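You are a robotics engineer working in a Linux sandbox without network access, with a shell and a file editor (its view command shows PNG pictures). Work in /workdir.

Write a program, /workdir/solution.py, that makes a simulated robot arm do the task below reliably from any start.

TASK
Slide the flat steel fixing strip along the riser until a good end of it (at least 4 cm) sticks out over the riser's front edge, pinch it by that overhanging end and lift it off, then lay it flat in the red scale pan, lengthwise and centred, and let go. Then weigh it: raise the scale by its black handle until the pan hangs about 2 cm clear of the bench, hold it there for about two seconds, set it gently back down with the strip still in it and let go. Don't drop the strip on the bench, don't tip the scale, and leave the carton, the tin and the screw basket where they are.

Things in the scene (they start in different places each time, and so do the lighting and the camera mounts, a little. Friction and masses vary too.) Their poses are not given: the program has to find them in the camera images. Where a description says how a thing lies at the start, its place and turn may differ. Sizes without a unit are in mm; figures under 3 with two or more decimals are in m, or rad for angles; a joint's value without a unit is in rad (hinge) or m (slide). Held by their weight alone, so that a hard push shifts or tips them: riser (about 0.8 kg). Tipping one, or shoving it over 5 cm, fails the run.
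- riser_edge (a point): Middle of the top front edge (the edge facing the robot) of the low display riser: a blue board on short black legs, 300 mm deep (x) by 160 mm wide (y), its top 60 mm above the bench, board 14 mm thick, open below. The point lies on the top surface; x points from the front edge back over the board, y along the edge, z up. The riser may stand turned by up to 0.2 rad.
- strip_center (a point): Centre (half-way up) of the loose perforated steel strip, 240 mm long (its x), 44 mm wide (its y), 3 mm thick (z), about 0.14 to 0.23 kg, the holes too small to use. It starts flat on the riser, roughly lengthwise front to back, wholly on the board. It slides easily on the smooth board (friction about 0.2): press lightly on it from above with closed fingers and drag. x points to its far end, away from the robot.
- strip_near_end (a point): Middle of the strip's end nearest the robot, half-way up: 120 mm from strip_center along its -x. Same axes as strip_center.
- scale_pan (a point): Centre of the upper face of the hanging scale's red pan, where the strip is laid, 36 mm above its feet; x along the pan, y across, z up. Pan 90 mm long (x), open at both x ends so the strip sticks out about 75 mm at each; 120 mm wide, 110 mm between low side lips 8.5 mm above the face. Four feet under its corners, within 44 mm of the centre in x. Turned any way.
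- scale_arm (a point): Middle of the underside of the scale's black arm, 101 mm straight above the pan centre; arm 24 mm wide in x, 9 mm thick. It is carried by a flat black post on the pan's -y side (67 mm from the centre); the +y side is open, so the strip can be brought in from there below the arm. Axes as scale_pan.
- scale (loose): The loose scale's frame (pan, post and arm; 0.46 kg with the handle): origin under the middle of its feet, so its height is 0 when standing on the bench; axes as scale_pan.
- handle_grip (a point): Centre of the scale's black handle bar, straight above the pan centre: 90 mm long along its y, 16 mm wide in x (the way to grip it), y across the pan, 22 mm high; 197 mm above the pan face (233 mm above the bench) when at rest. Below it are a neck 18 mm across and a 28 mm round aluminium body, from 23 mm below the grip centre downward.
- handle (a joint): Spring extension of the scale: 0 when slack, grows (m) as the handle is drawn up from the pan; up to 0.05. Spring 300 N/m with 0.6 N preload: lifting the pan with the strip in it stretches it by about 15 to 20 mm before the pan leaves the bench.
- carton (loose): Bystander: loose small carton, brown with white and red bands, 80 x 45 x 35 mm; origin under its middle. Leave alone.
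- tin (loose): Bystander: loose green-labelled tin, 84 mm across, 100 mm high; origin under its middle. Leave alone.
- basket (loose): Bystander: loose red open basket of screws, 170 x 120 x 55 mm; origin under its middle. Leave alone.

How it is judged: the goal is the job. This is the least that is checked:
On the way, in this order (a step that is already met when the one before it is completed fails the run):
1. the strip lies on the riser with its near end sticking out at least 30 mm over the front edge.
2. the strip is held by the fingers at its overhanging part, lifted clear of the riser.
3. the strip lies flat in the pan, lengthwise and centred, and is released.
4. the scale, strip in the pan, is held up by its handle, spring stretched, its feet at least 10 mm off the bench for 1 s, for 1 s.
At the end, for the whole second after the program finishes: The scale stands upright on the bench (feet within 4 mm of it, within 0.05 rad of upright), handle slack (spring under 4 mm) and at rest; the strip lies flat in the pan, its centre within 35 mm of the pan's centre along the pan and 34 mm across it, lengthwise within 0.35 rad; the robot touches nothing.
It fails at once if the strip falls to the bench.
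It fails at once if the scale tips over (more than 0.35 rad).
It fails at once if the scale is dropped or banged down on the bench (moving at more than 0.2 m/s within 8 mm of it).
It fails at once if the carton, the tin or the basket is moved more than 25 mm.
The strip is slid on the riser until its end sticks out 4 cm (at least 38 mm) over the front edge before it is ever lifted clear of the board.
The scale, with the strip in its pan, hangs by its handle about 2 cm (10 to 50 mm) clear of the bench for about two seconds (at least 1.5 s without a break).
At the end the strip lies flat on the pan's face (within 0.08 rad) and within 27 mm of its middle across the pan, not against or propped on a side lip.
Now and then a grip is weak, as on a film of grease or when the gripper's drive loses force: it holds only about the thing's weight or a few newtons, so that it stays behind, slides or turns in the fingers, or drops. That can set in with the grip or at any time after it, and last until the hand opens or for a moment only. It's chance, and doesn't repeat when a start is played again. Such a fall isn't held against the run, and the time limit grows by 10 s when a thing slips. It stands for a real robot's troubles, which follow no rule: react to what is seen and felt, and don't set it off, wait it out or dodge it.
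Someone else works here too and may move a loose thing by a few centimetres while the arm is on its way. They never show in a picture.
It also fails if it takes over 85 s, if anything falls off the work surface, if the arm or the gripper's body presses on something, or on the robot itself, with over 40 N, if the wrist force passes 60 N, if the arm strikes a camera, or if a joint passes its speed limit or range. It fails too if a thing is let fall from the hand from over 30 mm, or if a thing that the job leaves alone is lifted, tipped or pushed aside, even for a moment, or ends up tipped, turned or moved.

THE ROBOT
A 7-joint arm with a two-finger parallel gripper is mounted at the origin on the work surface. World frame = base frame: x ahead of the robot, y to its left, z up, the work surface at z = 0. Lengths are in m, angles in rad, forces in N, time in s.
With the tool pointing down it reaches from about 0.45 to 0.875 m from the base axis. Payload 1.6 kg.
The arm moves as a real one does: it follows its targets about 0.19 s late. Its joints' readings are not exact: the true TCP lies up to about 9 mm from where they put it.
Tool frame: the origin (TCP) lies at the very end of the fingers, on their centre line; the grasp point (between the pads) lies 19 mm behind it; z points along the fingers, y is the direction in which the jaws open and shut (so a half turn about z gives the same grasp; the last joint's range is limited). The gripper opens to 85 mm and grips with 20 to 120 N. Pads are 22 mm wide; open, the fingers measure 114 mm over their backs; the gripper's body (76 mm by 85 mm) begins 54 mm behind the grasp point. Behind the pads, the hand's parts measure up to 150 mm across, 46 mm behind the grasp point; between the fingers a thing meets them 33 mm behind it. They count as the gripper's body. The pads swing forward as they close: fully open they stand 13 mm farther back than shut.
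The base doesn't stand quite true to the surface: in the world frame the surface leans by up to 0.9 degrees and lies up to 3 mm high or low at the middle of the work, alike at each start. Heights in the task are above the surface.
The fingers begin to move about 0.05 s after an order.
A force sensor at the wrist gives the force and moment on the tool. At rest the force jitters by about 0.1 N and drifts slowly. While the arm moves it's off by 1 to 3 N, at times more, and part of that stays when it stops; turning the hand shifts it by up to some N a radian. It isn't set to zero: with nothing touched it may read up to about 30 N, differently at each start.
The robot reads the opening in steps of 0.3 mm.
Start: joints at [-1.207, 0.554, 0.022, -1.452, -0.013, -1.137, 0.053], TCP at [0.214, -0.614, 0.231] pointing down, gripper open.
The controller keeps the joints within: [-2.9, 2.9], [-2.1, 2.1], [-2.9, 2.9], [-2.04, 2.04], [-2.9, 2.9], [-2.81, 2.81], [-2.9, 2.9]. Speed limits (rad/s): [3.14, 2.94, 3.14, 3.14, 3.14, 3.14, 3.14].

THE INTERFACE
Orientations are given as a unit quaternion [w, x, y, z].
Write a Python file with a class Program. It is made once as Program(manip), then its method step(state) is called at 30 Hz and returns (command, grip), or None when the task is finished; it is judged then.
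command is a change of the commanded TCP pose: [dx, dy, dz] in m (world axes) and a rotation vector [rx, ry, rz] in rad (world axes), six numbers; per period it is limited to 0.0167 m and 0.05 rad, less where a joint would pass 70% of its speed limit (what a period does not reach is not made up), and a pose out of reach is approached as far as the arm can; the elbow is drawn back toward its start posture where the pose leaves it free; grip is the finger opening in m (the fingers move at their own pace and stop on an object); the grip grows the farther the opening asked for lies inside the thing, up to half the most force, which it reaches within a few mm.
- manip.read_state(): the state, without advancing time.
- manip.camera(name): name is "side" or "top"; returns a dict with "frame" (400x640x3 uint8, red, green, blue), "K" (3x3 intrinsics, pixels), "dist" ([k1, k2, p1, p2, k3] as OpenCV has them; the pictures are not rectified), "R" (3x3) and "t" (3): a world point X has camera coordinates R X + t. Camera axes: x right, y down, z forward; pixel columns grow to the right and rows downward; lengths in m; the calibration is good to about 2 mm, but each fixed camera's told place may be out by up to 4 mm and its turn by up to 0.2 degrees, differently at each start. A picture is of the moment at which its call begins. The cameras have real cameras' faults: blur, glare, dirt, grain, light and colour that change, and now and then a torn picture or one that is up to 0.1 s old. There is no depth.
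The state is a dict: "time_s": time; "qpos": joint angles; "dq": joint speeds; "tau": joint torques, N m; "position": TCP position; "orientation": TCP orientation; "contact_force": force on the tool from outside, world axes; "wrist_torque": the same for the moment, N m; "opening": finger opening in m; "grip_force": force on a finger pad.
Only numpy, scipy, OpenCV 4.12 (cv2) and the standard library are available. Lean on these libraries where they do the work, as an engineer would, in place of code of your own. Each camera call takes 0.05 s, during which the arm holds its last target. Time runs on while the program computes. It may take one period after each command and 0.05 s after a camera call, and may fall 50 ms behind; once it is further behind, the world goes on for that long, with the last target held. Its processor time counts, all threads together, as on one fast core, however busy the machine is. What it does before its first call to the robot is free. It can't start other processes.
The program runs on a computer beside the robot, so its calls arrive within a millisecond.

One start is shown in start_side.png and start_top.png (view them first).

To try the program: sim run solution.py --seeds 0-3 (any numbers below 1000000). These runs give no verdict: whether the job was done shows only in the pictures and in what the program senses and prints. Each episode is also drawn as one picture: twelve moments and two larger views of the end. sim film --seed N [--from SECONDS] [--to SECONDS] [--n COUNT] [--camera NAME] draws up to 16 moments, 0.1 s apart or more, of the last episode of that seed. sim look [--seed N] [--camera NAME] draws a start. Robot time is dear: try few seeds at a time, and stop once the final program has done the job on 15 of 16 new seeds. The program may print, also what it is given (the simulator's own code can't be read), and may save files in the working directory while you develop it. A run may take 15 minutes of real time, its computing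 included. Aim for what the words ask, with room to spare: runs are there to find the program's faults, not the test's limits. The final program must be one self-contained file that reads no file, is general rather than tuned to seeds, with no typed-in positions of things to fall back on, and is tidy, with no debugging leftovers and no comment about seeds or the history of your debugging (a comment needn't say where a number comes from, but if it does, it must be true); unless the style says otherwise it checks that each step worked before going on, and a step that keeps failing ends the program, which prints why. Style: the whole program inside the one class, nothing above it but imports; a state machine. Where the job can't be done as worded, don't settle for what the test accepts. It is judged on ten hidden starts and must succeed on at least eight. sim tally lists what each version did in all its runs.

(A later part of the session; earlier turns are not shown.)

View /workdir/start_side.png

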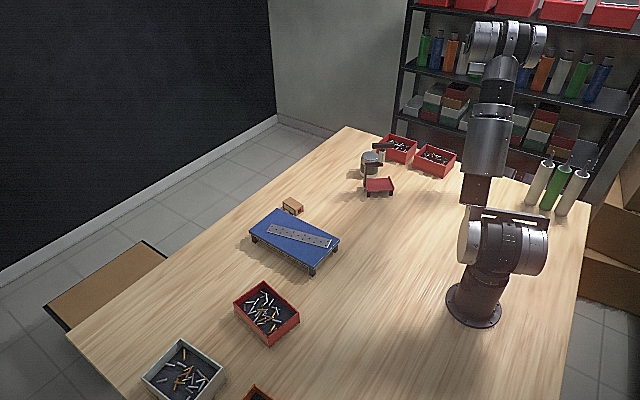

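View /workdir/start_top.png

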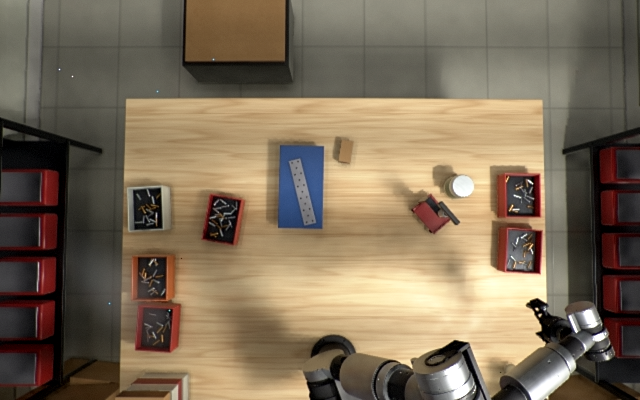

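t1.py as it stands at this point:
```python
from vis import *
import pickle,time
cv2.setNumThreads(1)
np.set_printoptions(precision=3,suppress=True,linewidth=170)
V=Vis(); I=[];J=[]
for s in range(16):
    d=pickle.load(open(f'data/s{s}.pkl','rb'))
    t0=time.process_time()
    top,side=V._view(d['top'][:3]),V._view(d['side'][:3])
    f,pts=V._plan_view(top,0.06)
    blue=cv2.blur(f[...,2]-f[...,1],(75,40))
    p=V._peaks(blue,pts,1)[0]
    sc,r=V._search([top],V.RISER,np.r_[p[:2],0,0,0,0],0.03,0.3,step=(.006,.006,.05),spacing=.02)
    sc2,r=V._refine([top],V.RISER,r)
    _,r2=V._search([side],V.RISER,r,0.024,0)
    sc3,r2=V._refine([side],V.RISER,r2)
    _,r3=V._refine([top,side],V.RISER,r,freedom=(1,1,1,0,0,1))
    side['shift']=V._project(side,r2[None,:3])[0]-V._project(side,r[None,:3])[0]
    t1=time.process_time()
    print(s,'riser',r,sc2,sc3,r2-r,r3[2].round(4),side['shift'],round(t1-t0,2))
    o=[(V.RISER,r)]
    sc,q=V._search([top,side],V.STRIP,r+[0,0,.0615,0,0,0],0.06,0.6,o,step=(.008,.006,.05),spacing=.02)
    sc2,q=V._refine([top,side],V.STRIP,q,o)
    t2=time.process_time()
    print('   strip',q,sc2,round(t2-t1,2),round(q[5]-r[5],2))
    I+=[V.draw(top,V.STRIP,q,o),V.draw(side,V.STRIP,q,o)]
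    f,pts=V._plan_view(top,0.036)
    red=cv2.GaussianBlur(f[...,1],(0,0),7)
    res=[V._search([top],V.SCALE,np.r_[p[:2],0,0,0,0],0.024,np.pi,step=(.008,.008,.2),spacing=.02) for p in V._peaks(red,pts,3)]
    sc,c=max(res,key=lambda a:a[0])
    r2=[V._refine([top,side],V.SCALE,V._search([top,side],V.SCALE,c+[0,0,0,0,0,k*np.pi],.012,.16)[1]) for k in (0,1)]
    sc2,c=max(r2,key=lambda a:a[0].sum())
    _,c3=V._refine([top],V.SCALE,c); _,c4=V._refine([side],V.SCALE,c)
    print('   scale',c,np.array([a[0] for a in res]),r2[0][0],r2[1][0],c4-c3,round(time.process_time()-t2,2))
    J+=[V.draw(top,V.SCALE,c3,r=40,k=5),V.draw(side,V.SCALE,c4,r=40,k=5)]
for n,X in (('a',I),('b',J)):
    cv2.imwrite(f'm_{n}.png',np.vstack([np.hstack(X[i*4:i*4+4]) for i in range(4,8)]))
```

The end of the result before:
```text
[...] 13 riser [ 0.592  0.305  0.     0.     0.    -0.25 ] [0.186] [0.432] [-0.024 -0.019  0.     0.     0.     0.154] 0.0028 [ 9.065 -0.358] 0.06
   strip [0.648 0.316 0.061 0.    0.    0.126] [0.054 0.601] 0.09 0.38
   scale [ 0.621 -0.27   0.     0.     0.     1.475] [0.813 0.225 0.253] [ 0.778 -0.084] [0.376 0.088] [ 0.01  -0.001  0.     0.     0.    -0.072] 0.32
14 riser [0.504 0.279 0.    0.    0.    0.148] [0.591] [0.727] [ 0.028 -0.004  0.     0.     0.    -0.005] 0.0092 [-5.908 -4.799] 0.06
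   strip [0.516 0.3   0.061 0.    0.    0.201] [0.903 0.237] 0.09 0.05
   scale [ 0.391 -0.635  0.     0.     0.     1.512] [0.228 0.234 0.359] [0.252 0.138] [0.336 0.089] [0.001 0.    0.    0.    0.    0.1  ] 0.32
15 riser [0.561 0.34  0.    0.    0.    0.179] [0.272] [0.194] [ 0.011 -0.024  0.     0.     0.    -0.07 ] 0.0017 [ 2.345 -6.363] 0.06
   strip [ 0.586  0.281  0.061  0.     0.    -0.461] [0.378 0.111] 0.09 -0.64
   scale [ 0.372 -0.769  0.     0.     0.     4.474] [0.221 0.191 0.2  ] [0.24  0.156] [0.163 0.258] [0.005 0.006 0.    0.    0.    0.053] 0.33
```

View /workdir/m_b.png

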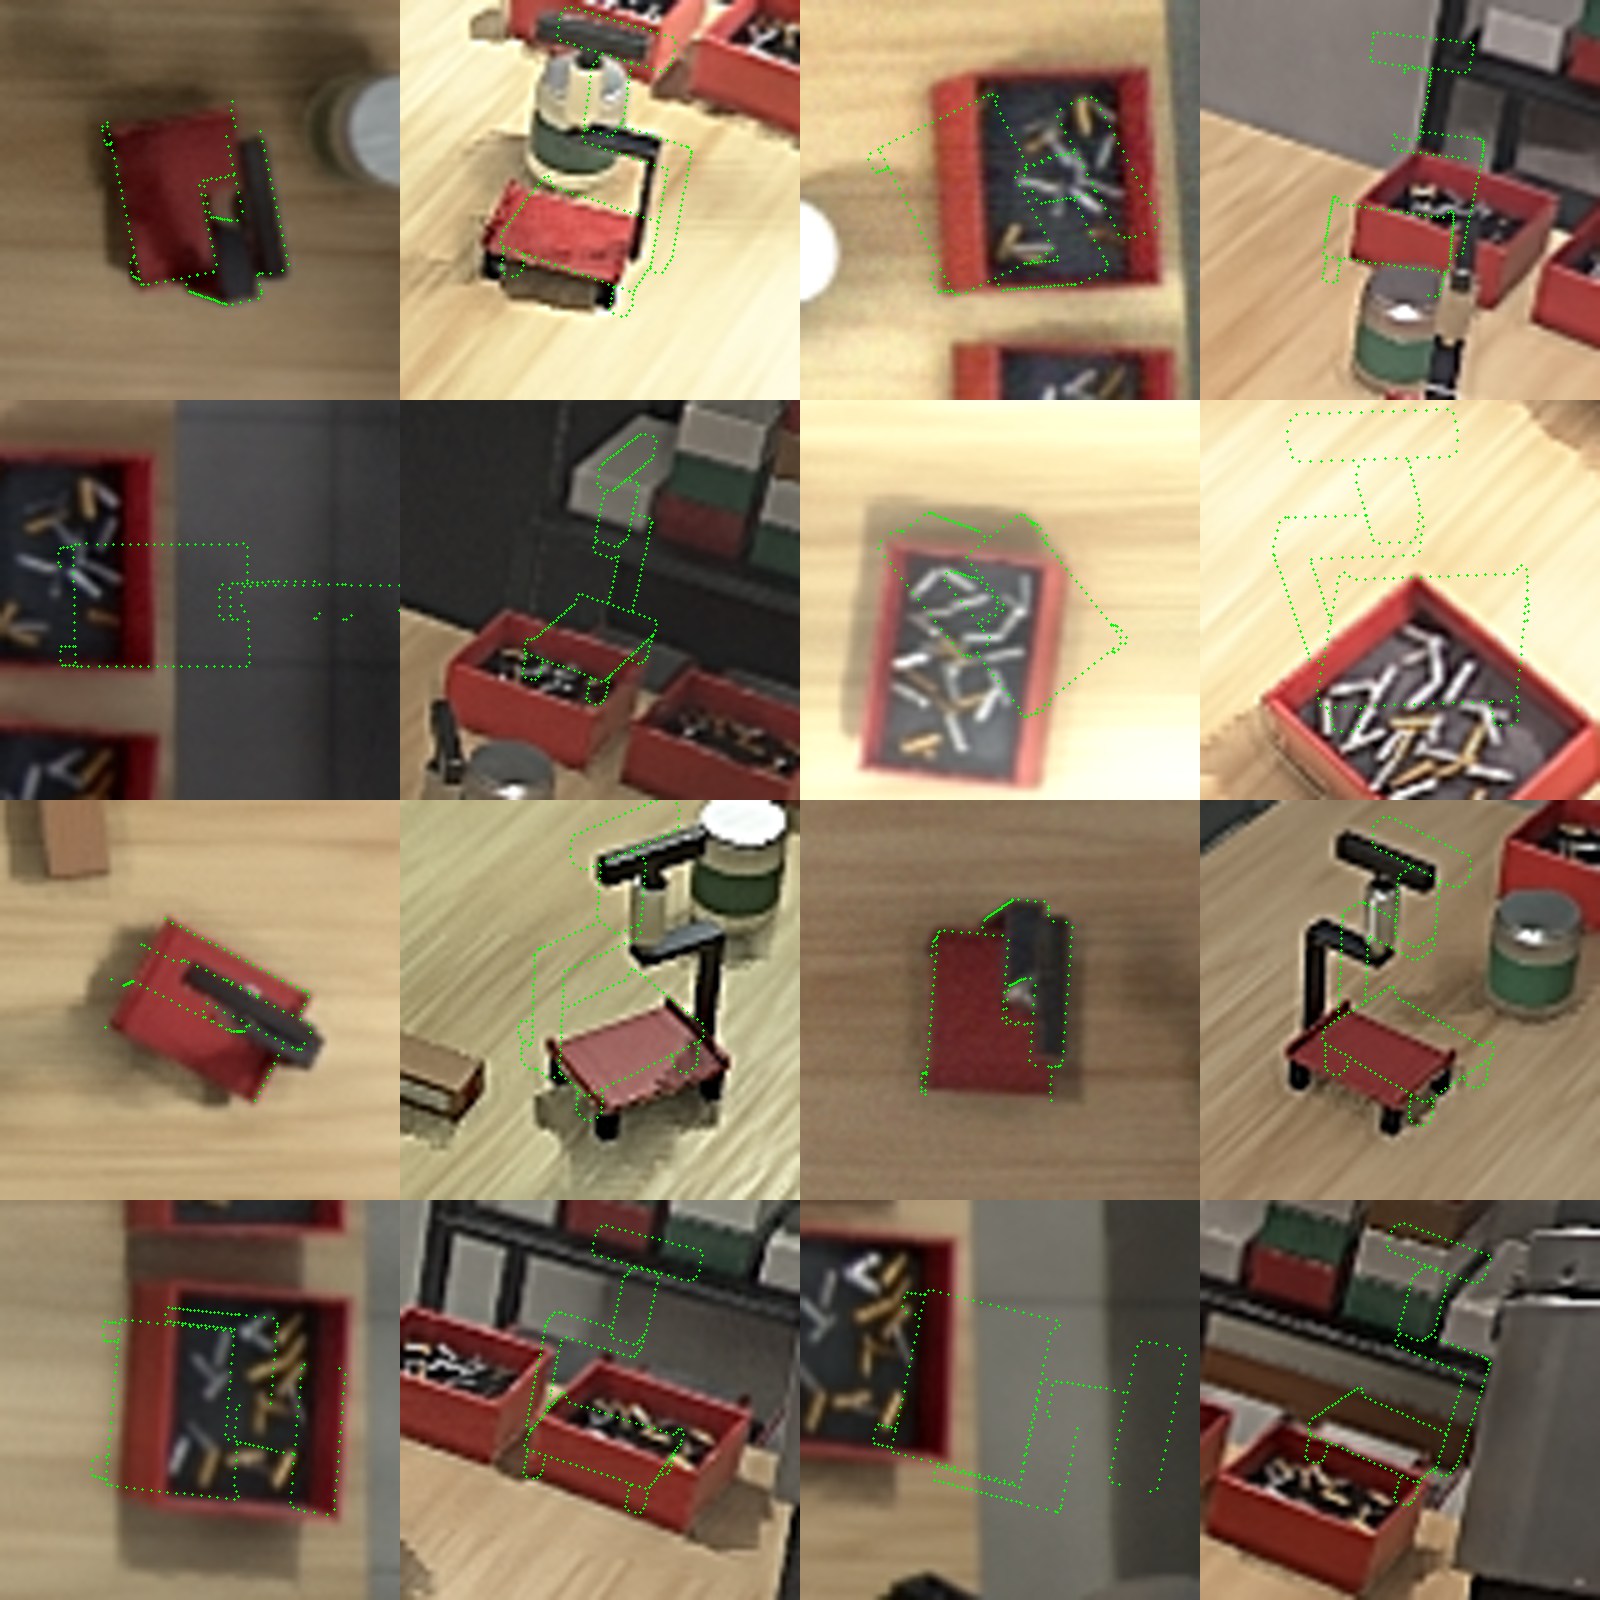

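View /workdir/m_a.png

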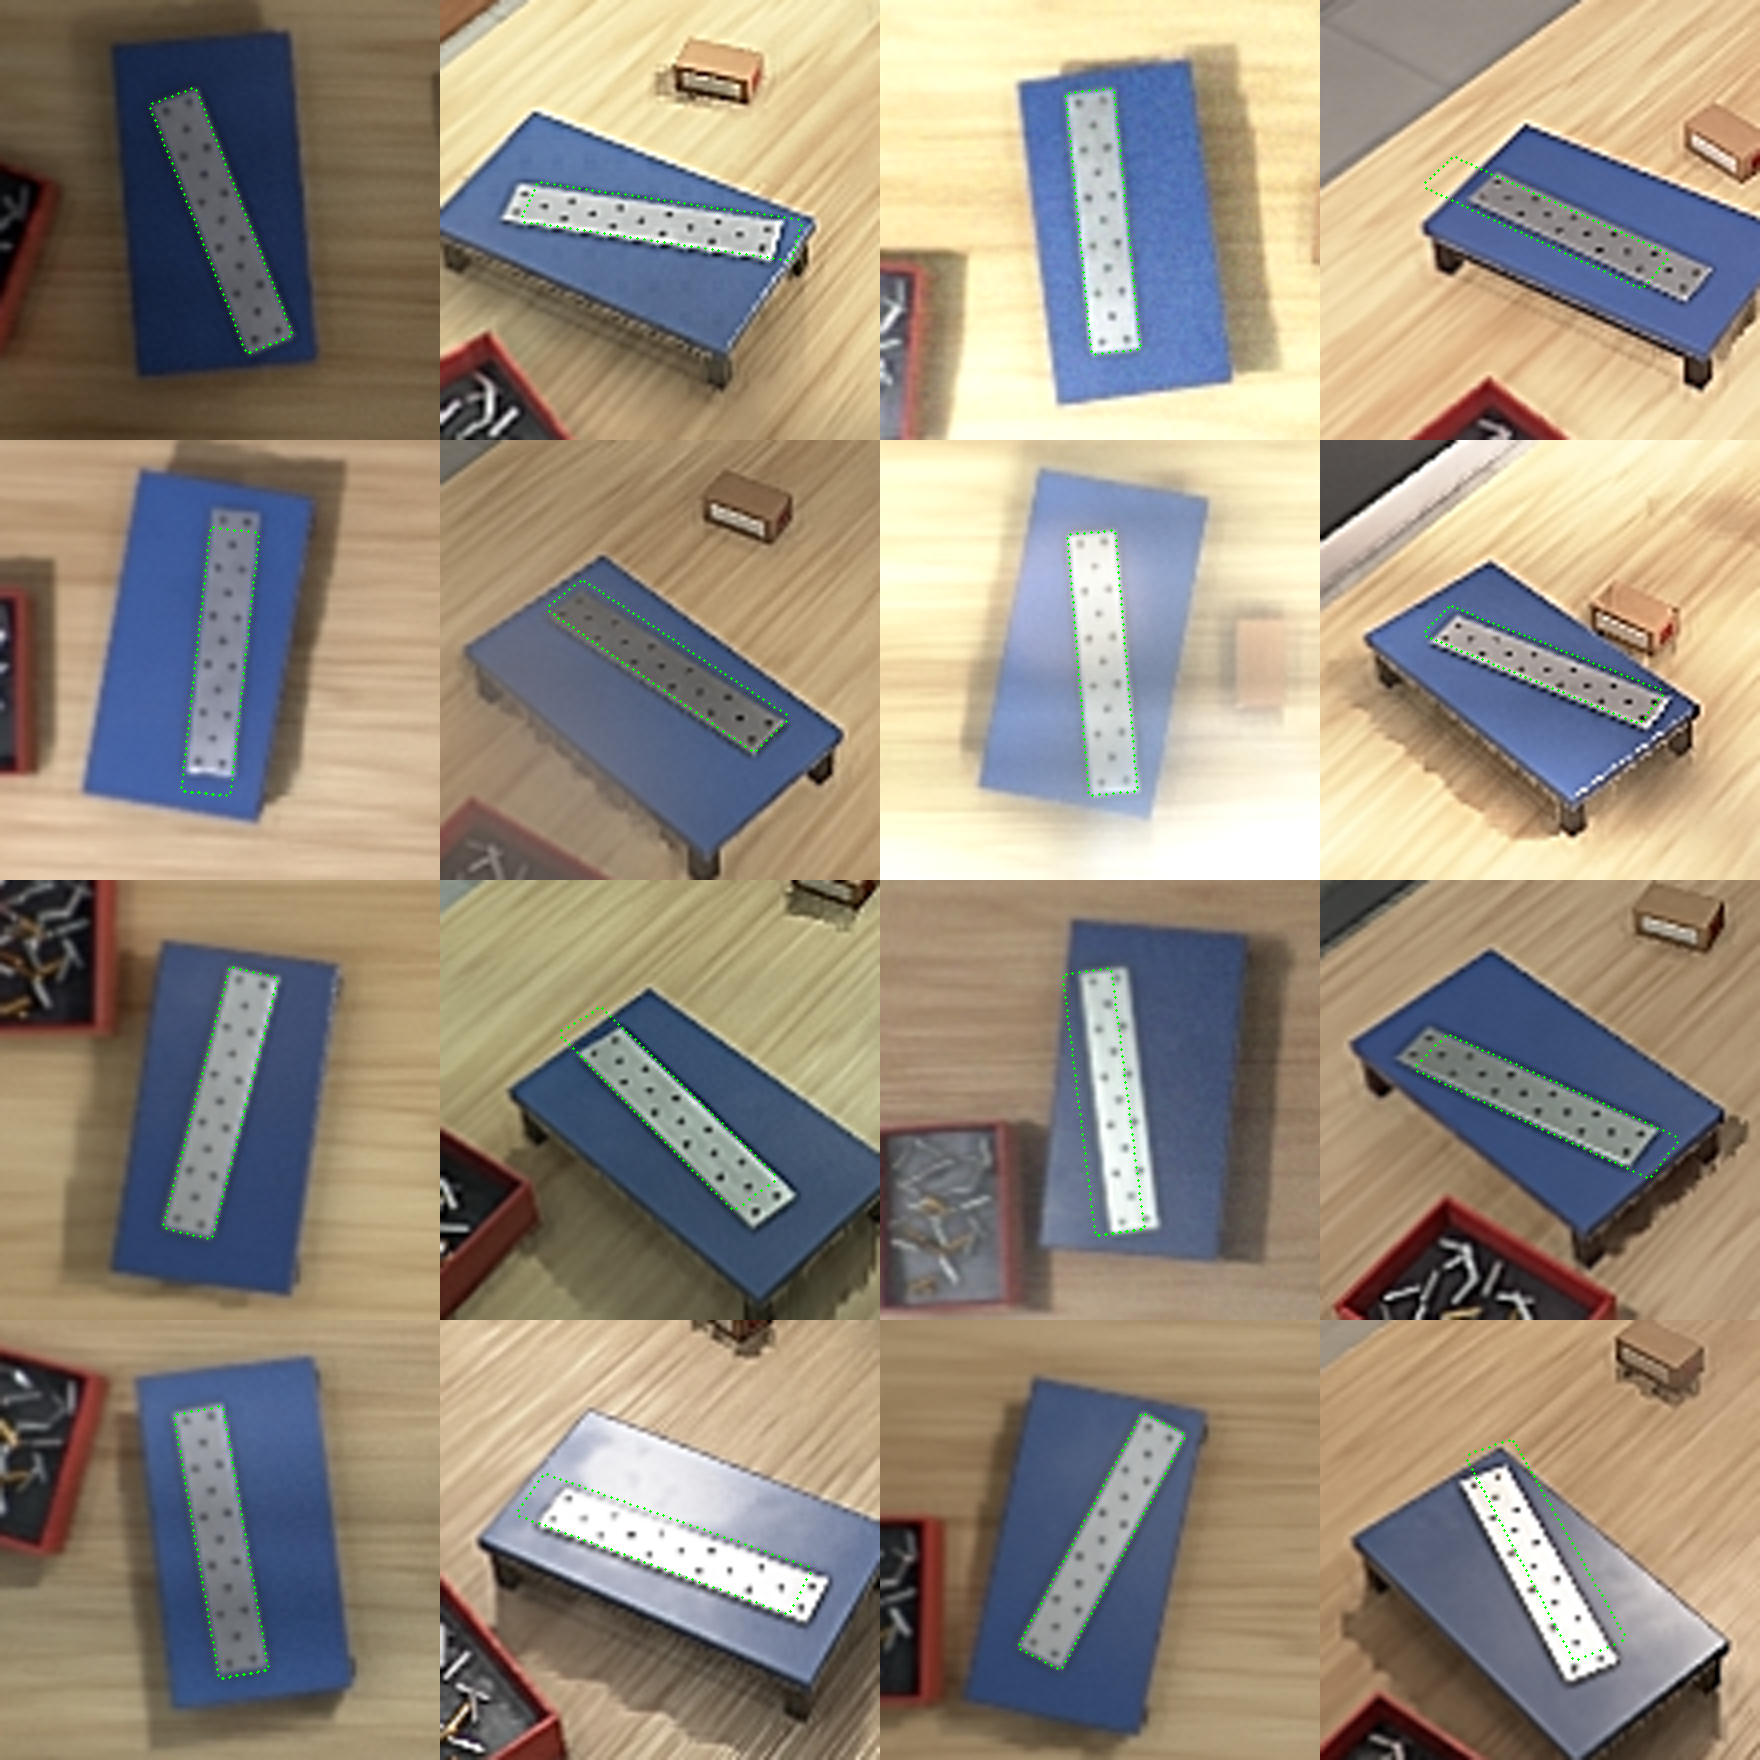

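```bash
cd /workdir; python3 - <<'E'
s=open('t1.py').read()
s=s.replace("(75,40)","(40,75)")
s=s.replace("red=cv2.GaussianBlur(f[...,1],(0,0),7)","m=f[...,1]+.6*f[...,2]; m=np.clip(m-np.median(m),0,0.5); red=cv2.GaussianBlur(m,(0,0),9)-cv2.GaussianBlur(m,(0,0),20); red[abs(np.hypot(pts[...,0],pts[...,1])-.66)>.22]=-1")
s=s.replace("V.RISER,r,0.024,0)","V.RISER,r,0.018,0)")
s=s.replace("    J+=","    print('   side-top px',V._project(side,c4[None,:3])-V._project(side,c3[None,:3])+side['shift'],V._refine([top,{**side,'shift':np.zeros(2)}],V.SCALE,c,freedom=(1,1,1,0,0,1))[1][2].round(4))\n    J+=")
open('t1.py','w').write(s)
E
OMP_NUM_THREADS=1 OPENBLAS_NUM_THREADS=1 python3 t1.py
```

View /workdir/m_b.png

```text
0 riser [ 0.673  0.213  0.     0.     0.    -0.197] [0.808] [0.818] [-0.007 -0.     0.     0.     0.     0.002] -0.0018 [1.465 0.785] 0.07
   strip [ 0.684  0.21   0.061  0.     0.    -0.068] [0.834 0.94 ] 0.1 0.13
   scale [ 0.495 -0.111  0.     0.     0.    -0.024] [0.794 0.38  0.362] [0.773 0.838] [0.688 0.531] [-0.002  0.001  0.     0.     0.     0.035] 0.36
   side-top px [[1.88  1.162]] -0.017
1 riser [0.691 0.181 0.    0.    0.    0.178] [0.937] [0.811] [-0.001 -0.003  0.     0.     0.    -0.   ] 0.0021 [ 0.713 -0.45 ] 0.06
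   strip [0.676 0.165 0.061 0.    0.    0.439] [0.932 0.757] 0.09 0.26
   scale [ 0.585 -0.258  0.     0.     0.     3.426] [0.724 0.25  0.377] [0.687 0.584] [0.695 0.804] [-0.     0.001  0.     0.     0.     0.004] 0.34
   side-top px [[ 0.595 -0.306]] -0.0046
2 riser [ 0.547  0.262  0.     0.     0.    -0.165] [0.814] [0.793] [ 0.004  0.002  0.     0.     0.    -0.002] -0.0037 [-1.242 -0.021] 0.06
   strip [0.56  0.255 0.061 0.    0.    0.026] [0.816 0.861] 0.09 0.19
   scale [ 0.643 -0.17   0.     0.     0.    -0.665] [0.79  0.45  0.366] [0.752 0.716] [0.551 0.502] [-0.004  0.008  0.     0.     0.     0.011] 0.34
   side-top px [[-1.573  1.325]] -0.0063
3 riser [0.653 0.13  0.    0.    0.    0.03 ] [0.851] [0.781] [ 0.004  0.004  0.     0.     0.    -0.003] -0.0023 [-1.552  0.219] 0.05
   strip [0.657 0.102 0.061 0.    0.    0.001] [0.889 0.923] 0.09 -0.03
   scale [ 0.635 -0.18   0.     0.     0.    -1.657] [0.707 0.37  0.383] [0.668 0.805] [0.504 0.554] [-0.004 -0.002  0.     0.     0.    -0.001] 0.35
   side-top px [[-0.577  0.342]] -0.0035
4 riser [ 0.61   0.124  0.     0.     0.    -0.169] [0.885] [0.8] [-0.     0.003  0.     0.     0.    -0.011] -0.004 [-0.445  0.548] 0.06
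   strip [ 0.603  0.104  0.061  0.     0.    -0.372] [0.922 0.904] 0.09 -0.2
   scale [ 0.639 -0.115  0.     0.     0.     0.665] [0.873 0.451 0.334] [0.859 0.783] [0.758 0.661] [-0.     0.007  0.     0.     0.     0.   ] 0.35
   side-top px [[-1.315  1.465]] -0.0109
5 riser [ 0.688  0.1    0.     0.     0.    -0.089] [0.947] [0.798] [0.003 0.004 0.    0.    0.    0.002] -0.0041 [-1.239  0.358] 0.05
   strip [ 0.674  0.101  0.061  0.     0.    -0.505] [0.937 0.827] 0.1 -0.42
   scale [ 0.517 -0.232  0.     0.     0.    -1.37 ] [0.836 0.398 0.35 ] [0.714 0.805] [0.509 0.554] [-0.008  0.     0.     0.     0.    -0.058] 0.36
   side-top px [[0.466 1.06 ]] -0.0056
6 riser [ 0.611  0.193  0.     0.     0.    -0.045] [0.934] [0.819] [ 0.004 -0.001  0.     0.     0.    -0.009] 0.0009 [-0.646 -0.607] 0.06
   strip [ 0.613  0.178  0.061  0.     0.    -0.079] [0.871 0.912] 0.09 -0.03
   scale [ 0.57  -0.183  0.     0.     0.     0.033] [0.847 0.371 0.445] [0.795 0.791] [0.652 0.527] [-0.003  0.006  0.     0.     0.     0.015] 0.34
   side-top px [[-0.745  0.365]] -0.0027
7 riser [ 0.632  0.226  0.     0.     0.    -0.106] [0.855] [0.718] [0.007 0.004 0.    0.    0.    0.002] -0.0055 [-2.261 -0.204] 0.05
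   strip [ 0.646  0.212  0.061  0.     0.    -0.151] [0.879 0.86 ] 0.09 -0.05
   scale [ 0.477 -0.304  0.     0.     0.     0.877] [0.798 0.404 0.47 ] [0.775 0.713] [0.544 0.436] [-0.004 -0.     0.     0.     0.     0.006] 0.34
   side-top px [[-1.5    0.048]] -0.0088
8 riser [0.646 0.226 0.    0.    0.    0.113] [0.957] [0.826] [-0.002 -0.007  0.     0.     0.    -0.004] 0.0015 [ 1.745 -1.029] 0.06
   strip [0.629 0.218 0.061 0.    0.    0.401] [0.869 0.857] 0.1 0.29
   scale [ 0.48  -0.316  0.     0.     0.    -1.348] [0.76  0.36  0.355] [0.719 0.534] [0.48  0.394] [-0.005  0.013  0.     0.     0.     0.044] 0.34
   side-top px [[1.392 1.045]] -0.007
9 riser [0.674 0.163 0.    0.    0.    0.108] [0.899] [0.766] [-0.006  0.014  0.     0.     0.     0.007] -0.0148 [-1.239  2.88 ] 0.05
   strip [0.683 0.182 0.061 0.    0.    0.082] [0.894 0.74 ] 0.1 -0.03
   scale [ 0.462 -0.337  0.     0.     0.    -2.776] [0.811 0.379 0.388] [0.779 0.683] [0.611 0.647] [-0.003 -0.001  0.     0.     0.     0.026] 0.34
   side-top px [[-0.543  2.964]] -0.0179
10 riser [ 0.59   0.248  0.     0.     0.    -0.143] [0.859] [0.795] [-0.004  0.006  0.     0.     0.     0.003] -0.0074 [-0.276  1.597] 0.06
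   strip [ 0.592  0.225  0.061  0.     0.    -0.07 ] [0.926 0.848] 0.09 0.07
   scale [ 0.515 -0.256  0.     0.     0.    -2.549] [0.717 0.375 0.24 ] [0.744 0.733] [0.647 0.511] [-0.001  0.004  0.     0.     0.     0.009] 0.34
   side-top px [[-0.421  2.218]] -0.0146
11 riser [ 0.689  0.1    0.     0.     0.    -0.19 ] [0.88] [0.771] [ 0.01  -0.002  0.     0.     0.    -0.002] 0.0018 [-1.587 -1.368] 0.06
   strip [0.671 0.092 0.061 0.    0.    0.087] [0.767 0.898] 0.09 0.28
   scale [ 0.556 -0.315  0.     0.     0.     2.345] [0.572 0.317 0.291] [0.543 0.606] [0.395 0.398] [-0.006  0.011  0.     0.     0.    -0.011] 0.33
   side-top px [[-1.579  0.416]] -0.0017
12 riser [ 0.547  0.309  0.     0.     0.    -0.124] [0.933] [0.802] [ 0.001 -0.003  0.     0.     0.    -0.003] 0.0001 [ 0.265 -0.844] 0.06
   strip [ 0.561  0.313  0.061  0.     0.    -0.227] [0.836 0.809] 0.1 -0.1
   scale [ 0.527 -0.146  0.     0.     0.    -0.462] [0.728 0.218 0.432] [0.662 0.621] [0.56  0.463] [-0.002  0.003  0.     0.     0.    -0.009] 0.35
   side-top px [[ 0.265 -0.361]] 0.0012
13 riser [ 0.658  0.28   0.     0.     0.    -0.097] [0.679] [0.802] [-0.003 -0.003  0.     0.     0.    -0.001] -0.0006 [ 1.1   -0.137] 0.06
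   strip [0.648 0.302 0.061 0.    0.    0.121] [0.72  0.907] 0.1 0.22
   scale [ 0.622 -0.269  0.     0.     0.     1.478] [0.813 0.383 0.381] [0.792 0.764] [0.475 0.562] [-0.001  0.009  0.     0.     0.     0.02 ] 0.34
   side-top px [[0.157 1.033]] -0.0069
14 riser [0.524 0.282 0.    0.    0.    0.146] [0.898] [0.728] [ 0.007 -0.007  0.     0.     0.    -0.003] 0.0099 [-0.416 -2.464] 0.06
   strip [0.518 0.301 0.061 0.    0.    0.2  ] [0.904 0.493] 0.09 0.05
   scale [ 0.681 -0.148  0.     0.     0.     2.566] [0.594 0.383 0.408] [0.623 0.412] [0.253 0.423] [-0.011  0.009  0.     0.     0.    -0.025] 0.34
   side-top px [[ 0.449 -0.358]] 0.0014
15 riser [ 0.572  0.297  0.     0.     0.    -0.184] [0.903] [0.702] [-0.    -0.004  0.     0.     0.     0.005] 0.0042 [ 0.821 -0.653] 0.05
   strip [ 0.586  0.281  0.061  0.     0.    -0.462] [0.813 0.634] 0.09 -0.28
   scale [ 0.609 -0.251  0.     0.     0.    -1.538] [0.58  0.422 0.416] [0.403 0.692] [0.269 0.432] [-0.005  0.001  0.     0.     0.    -0.004] 0.33
   side-top px [[ 1.594 -0.137]] 0.0023
```

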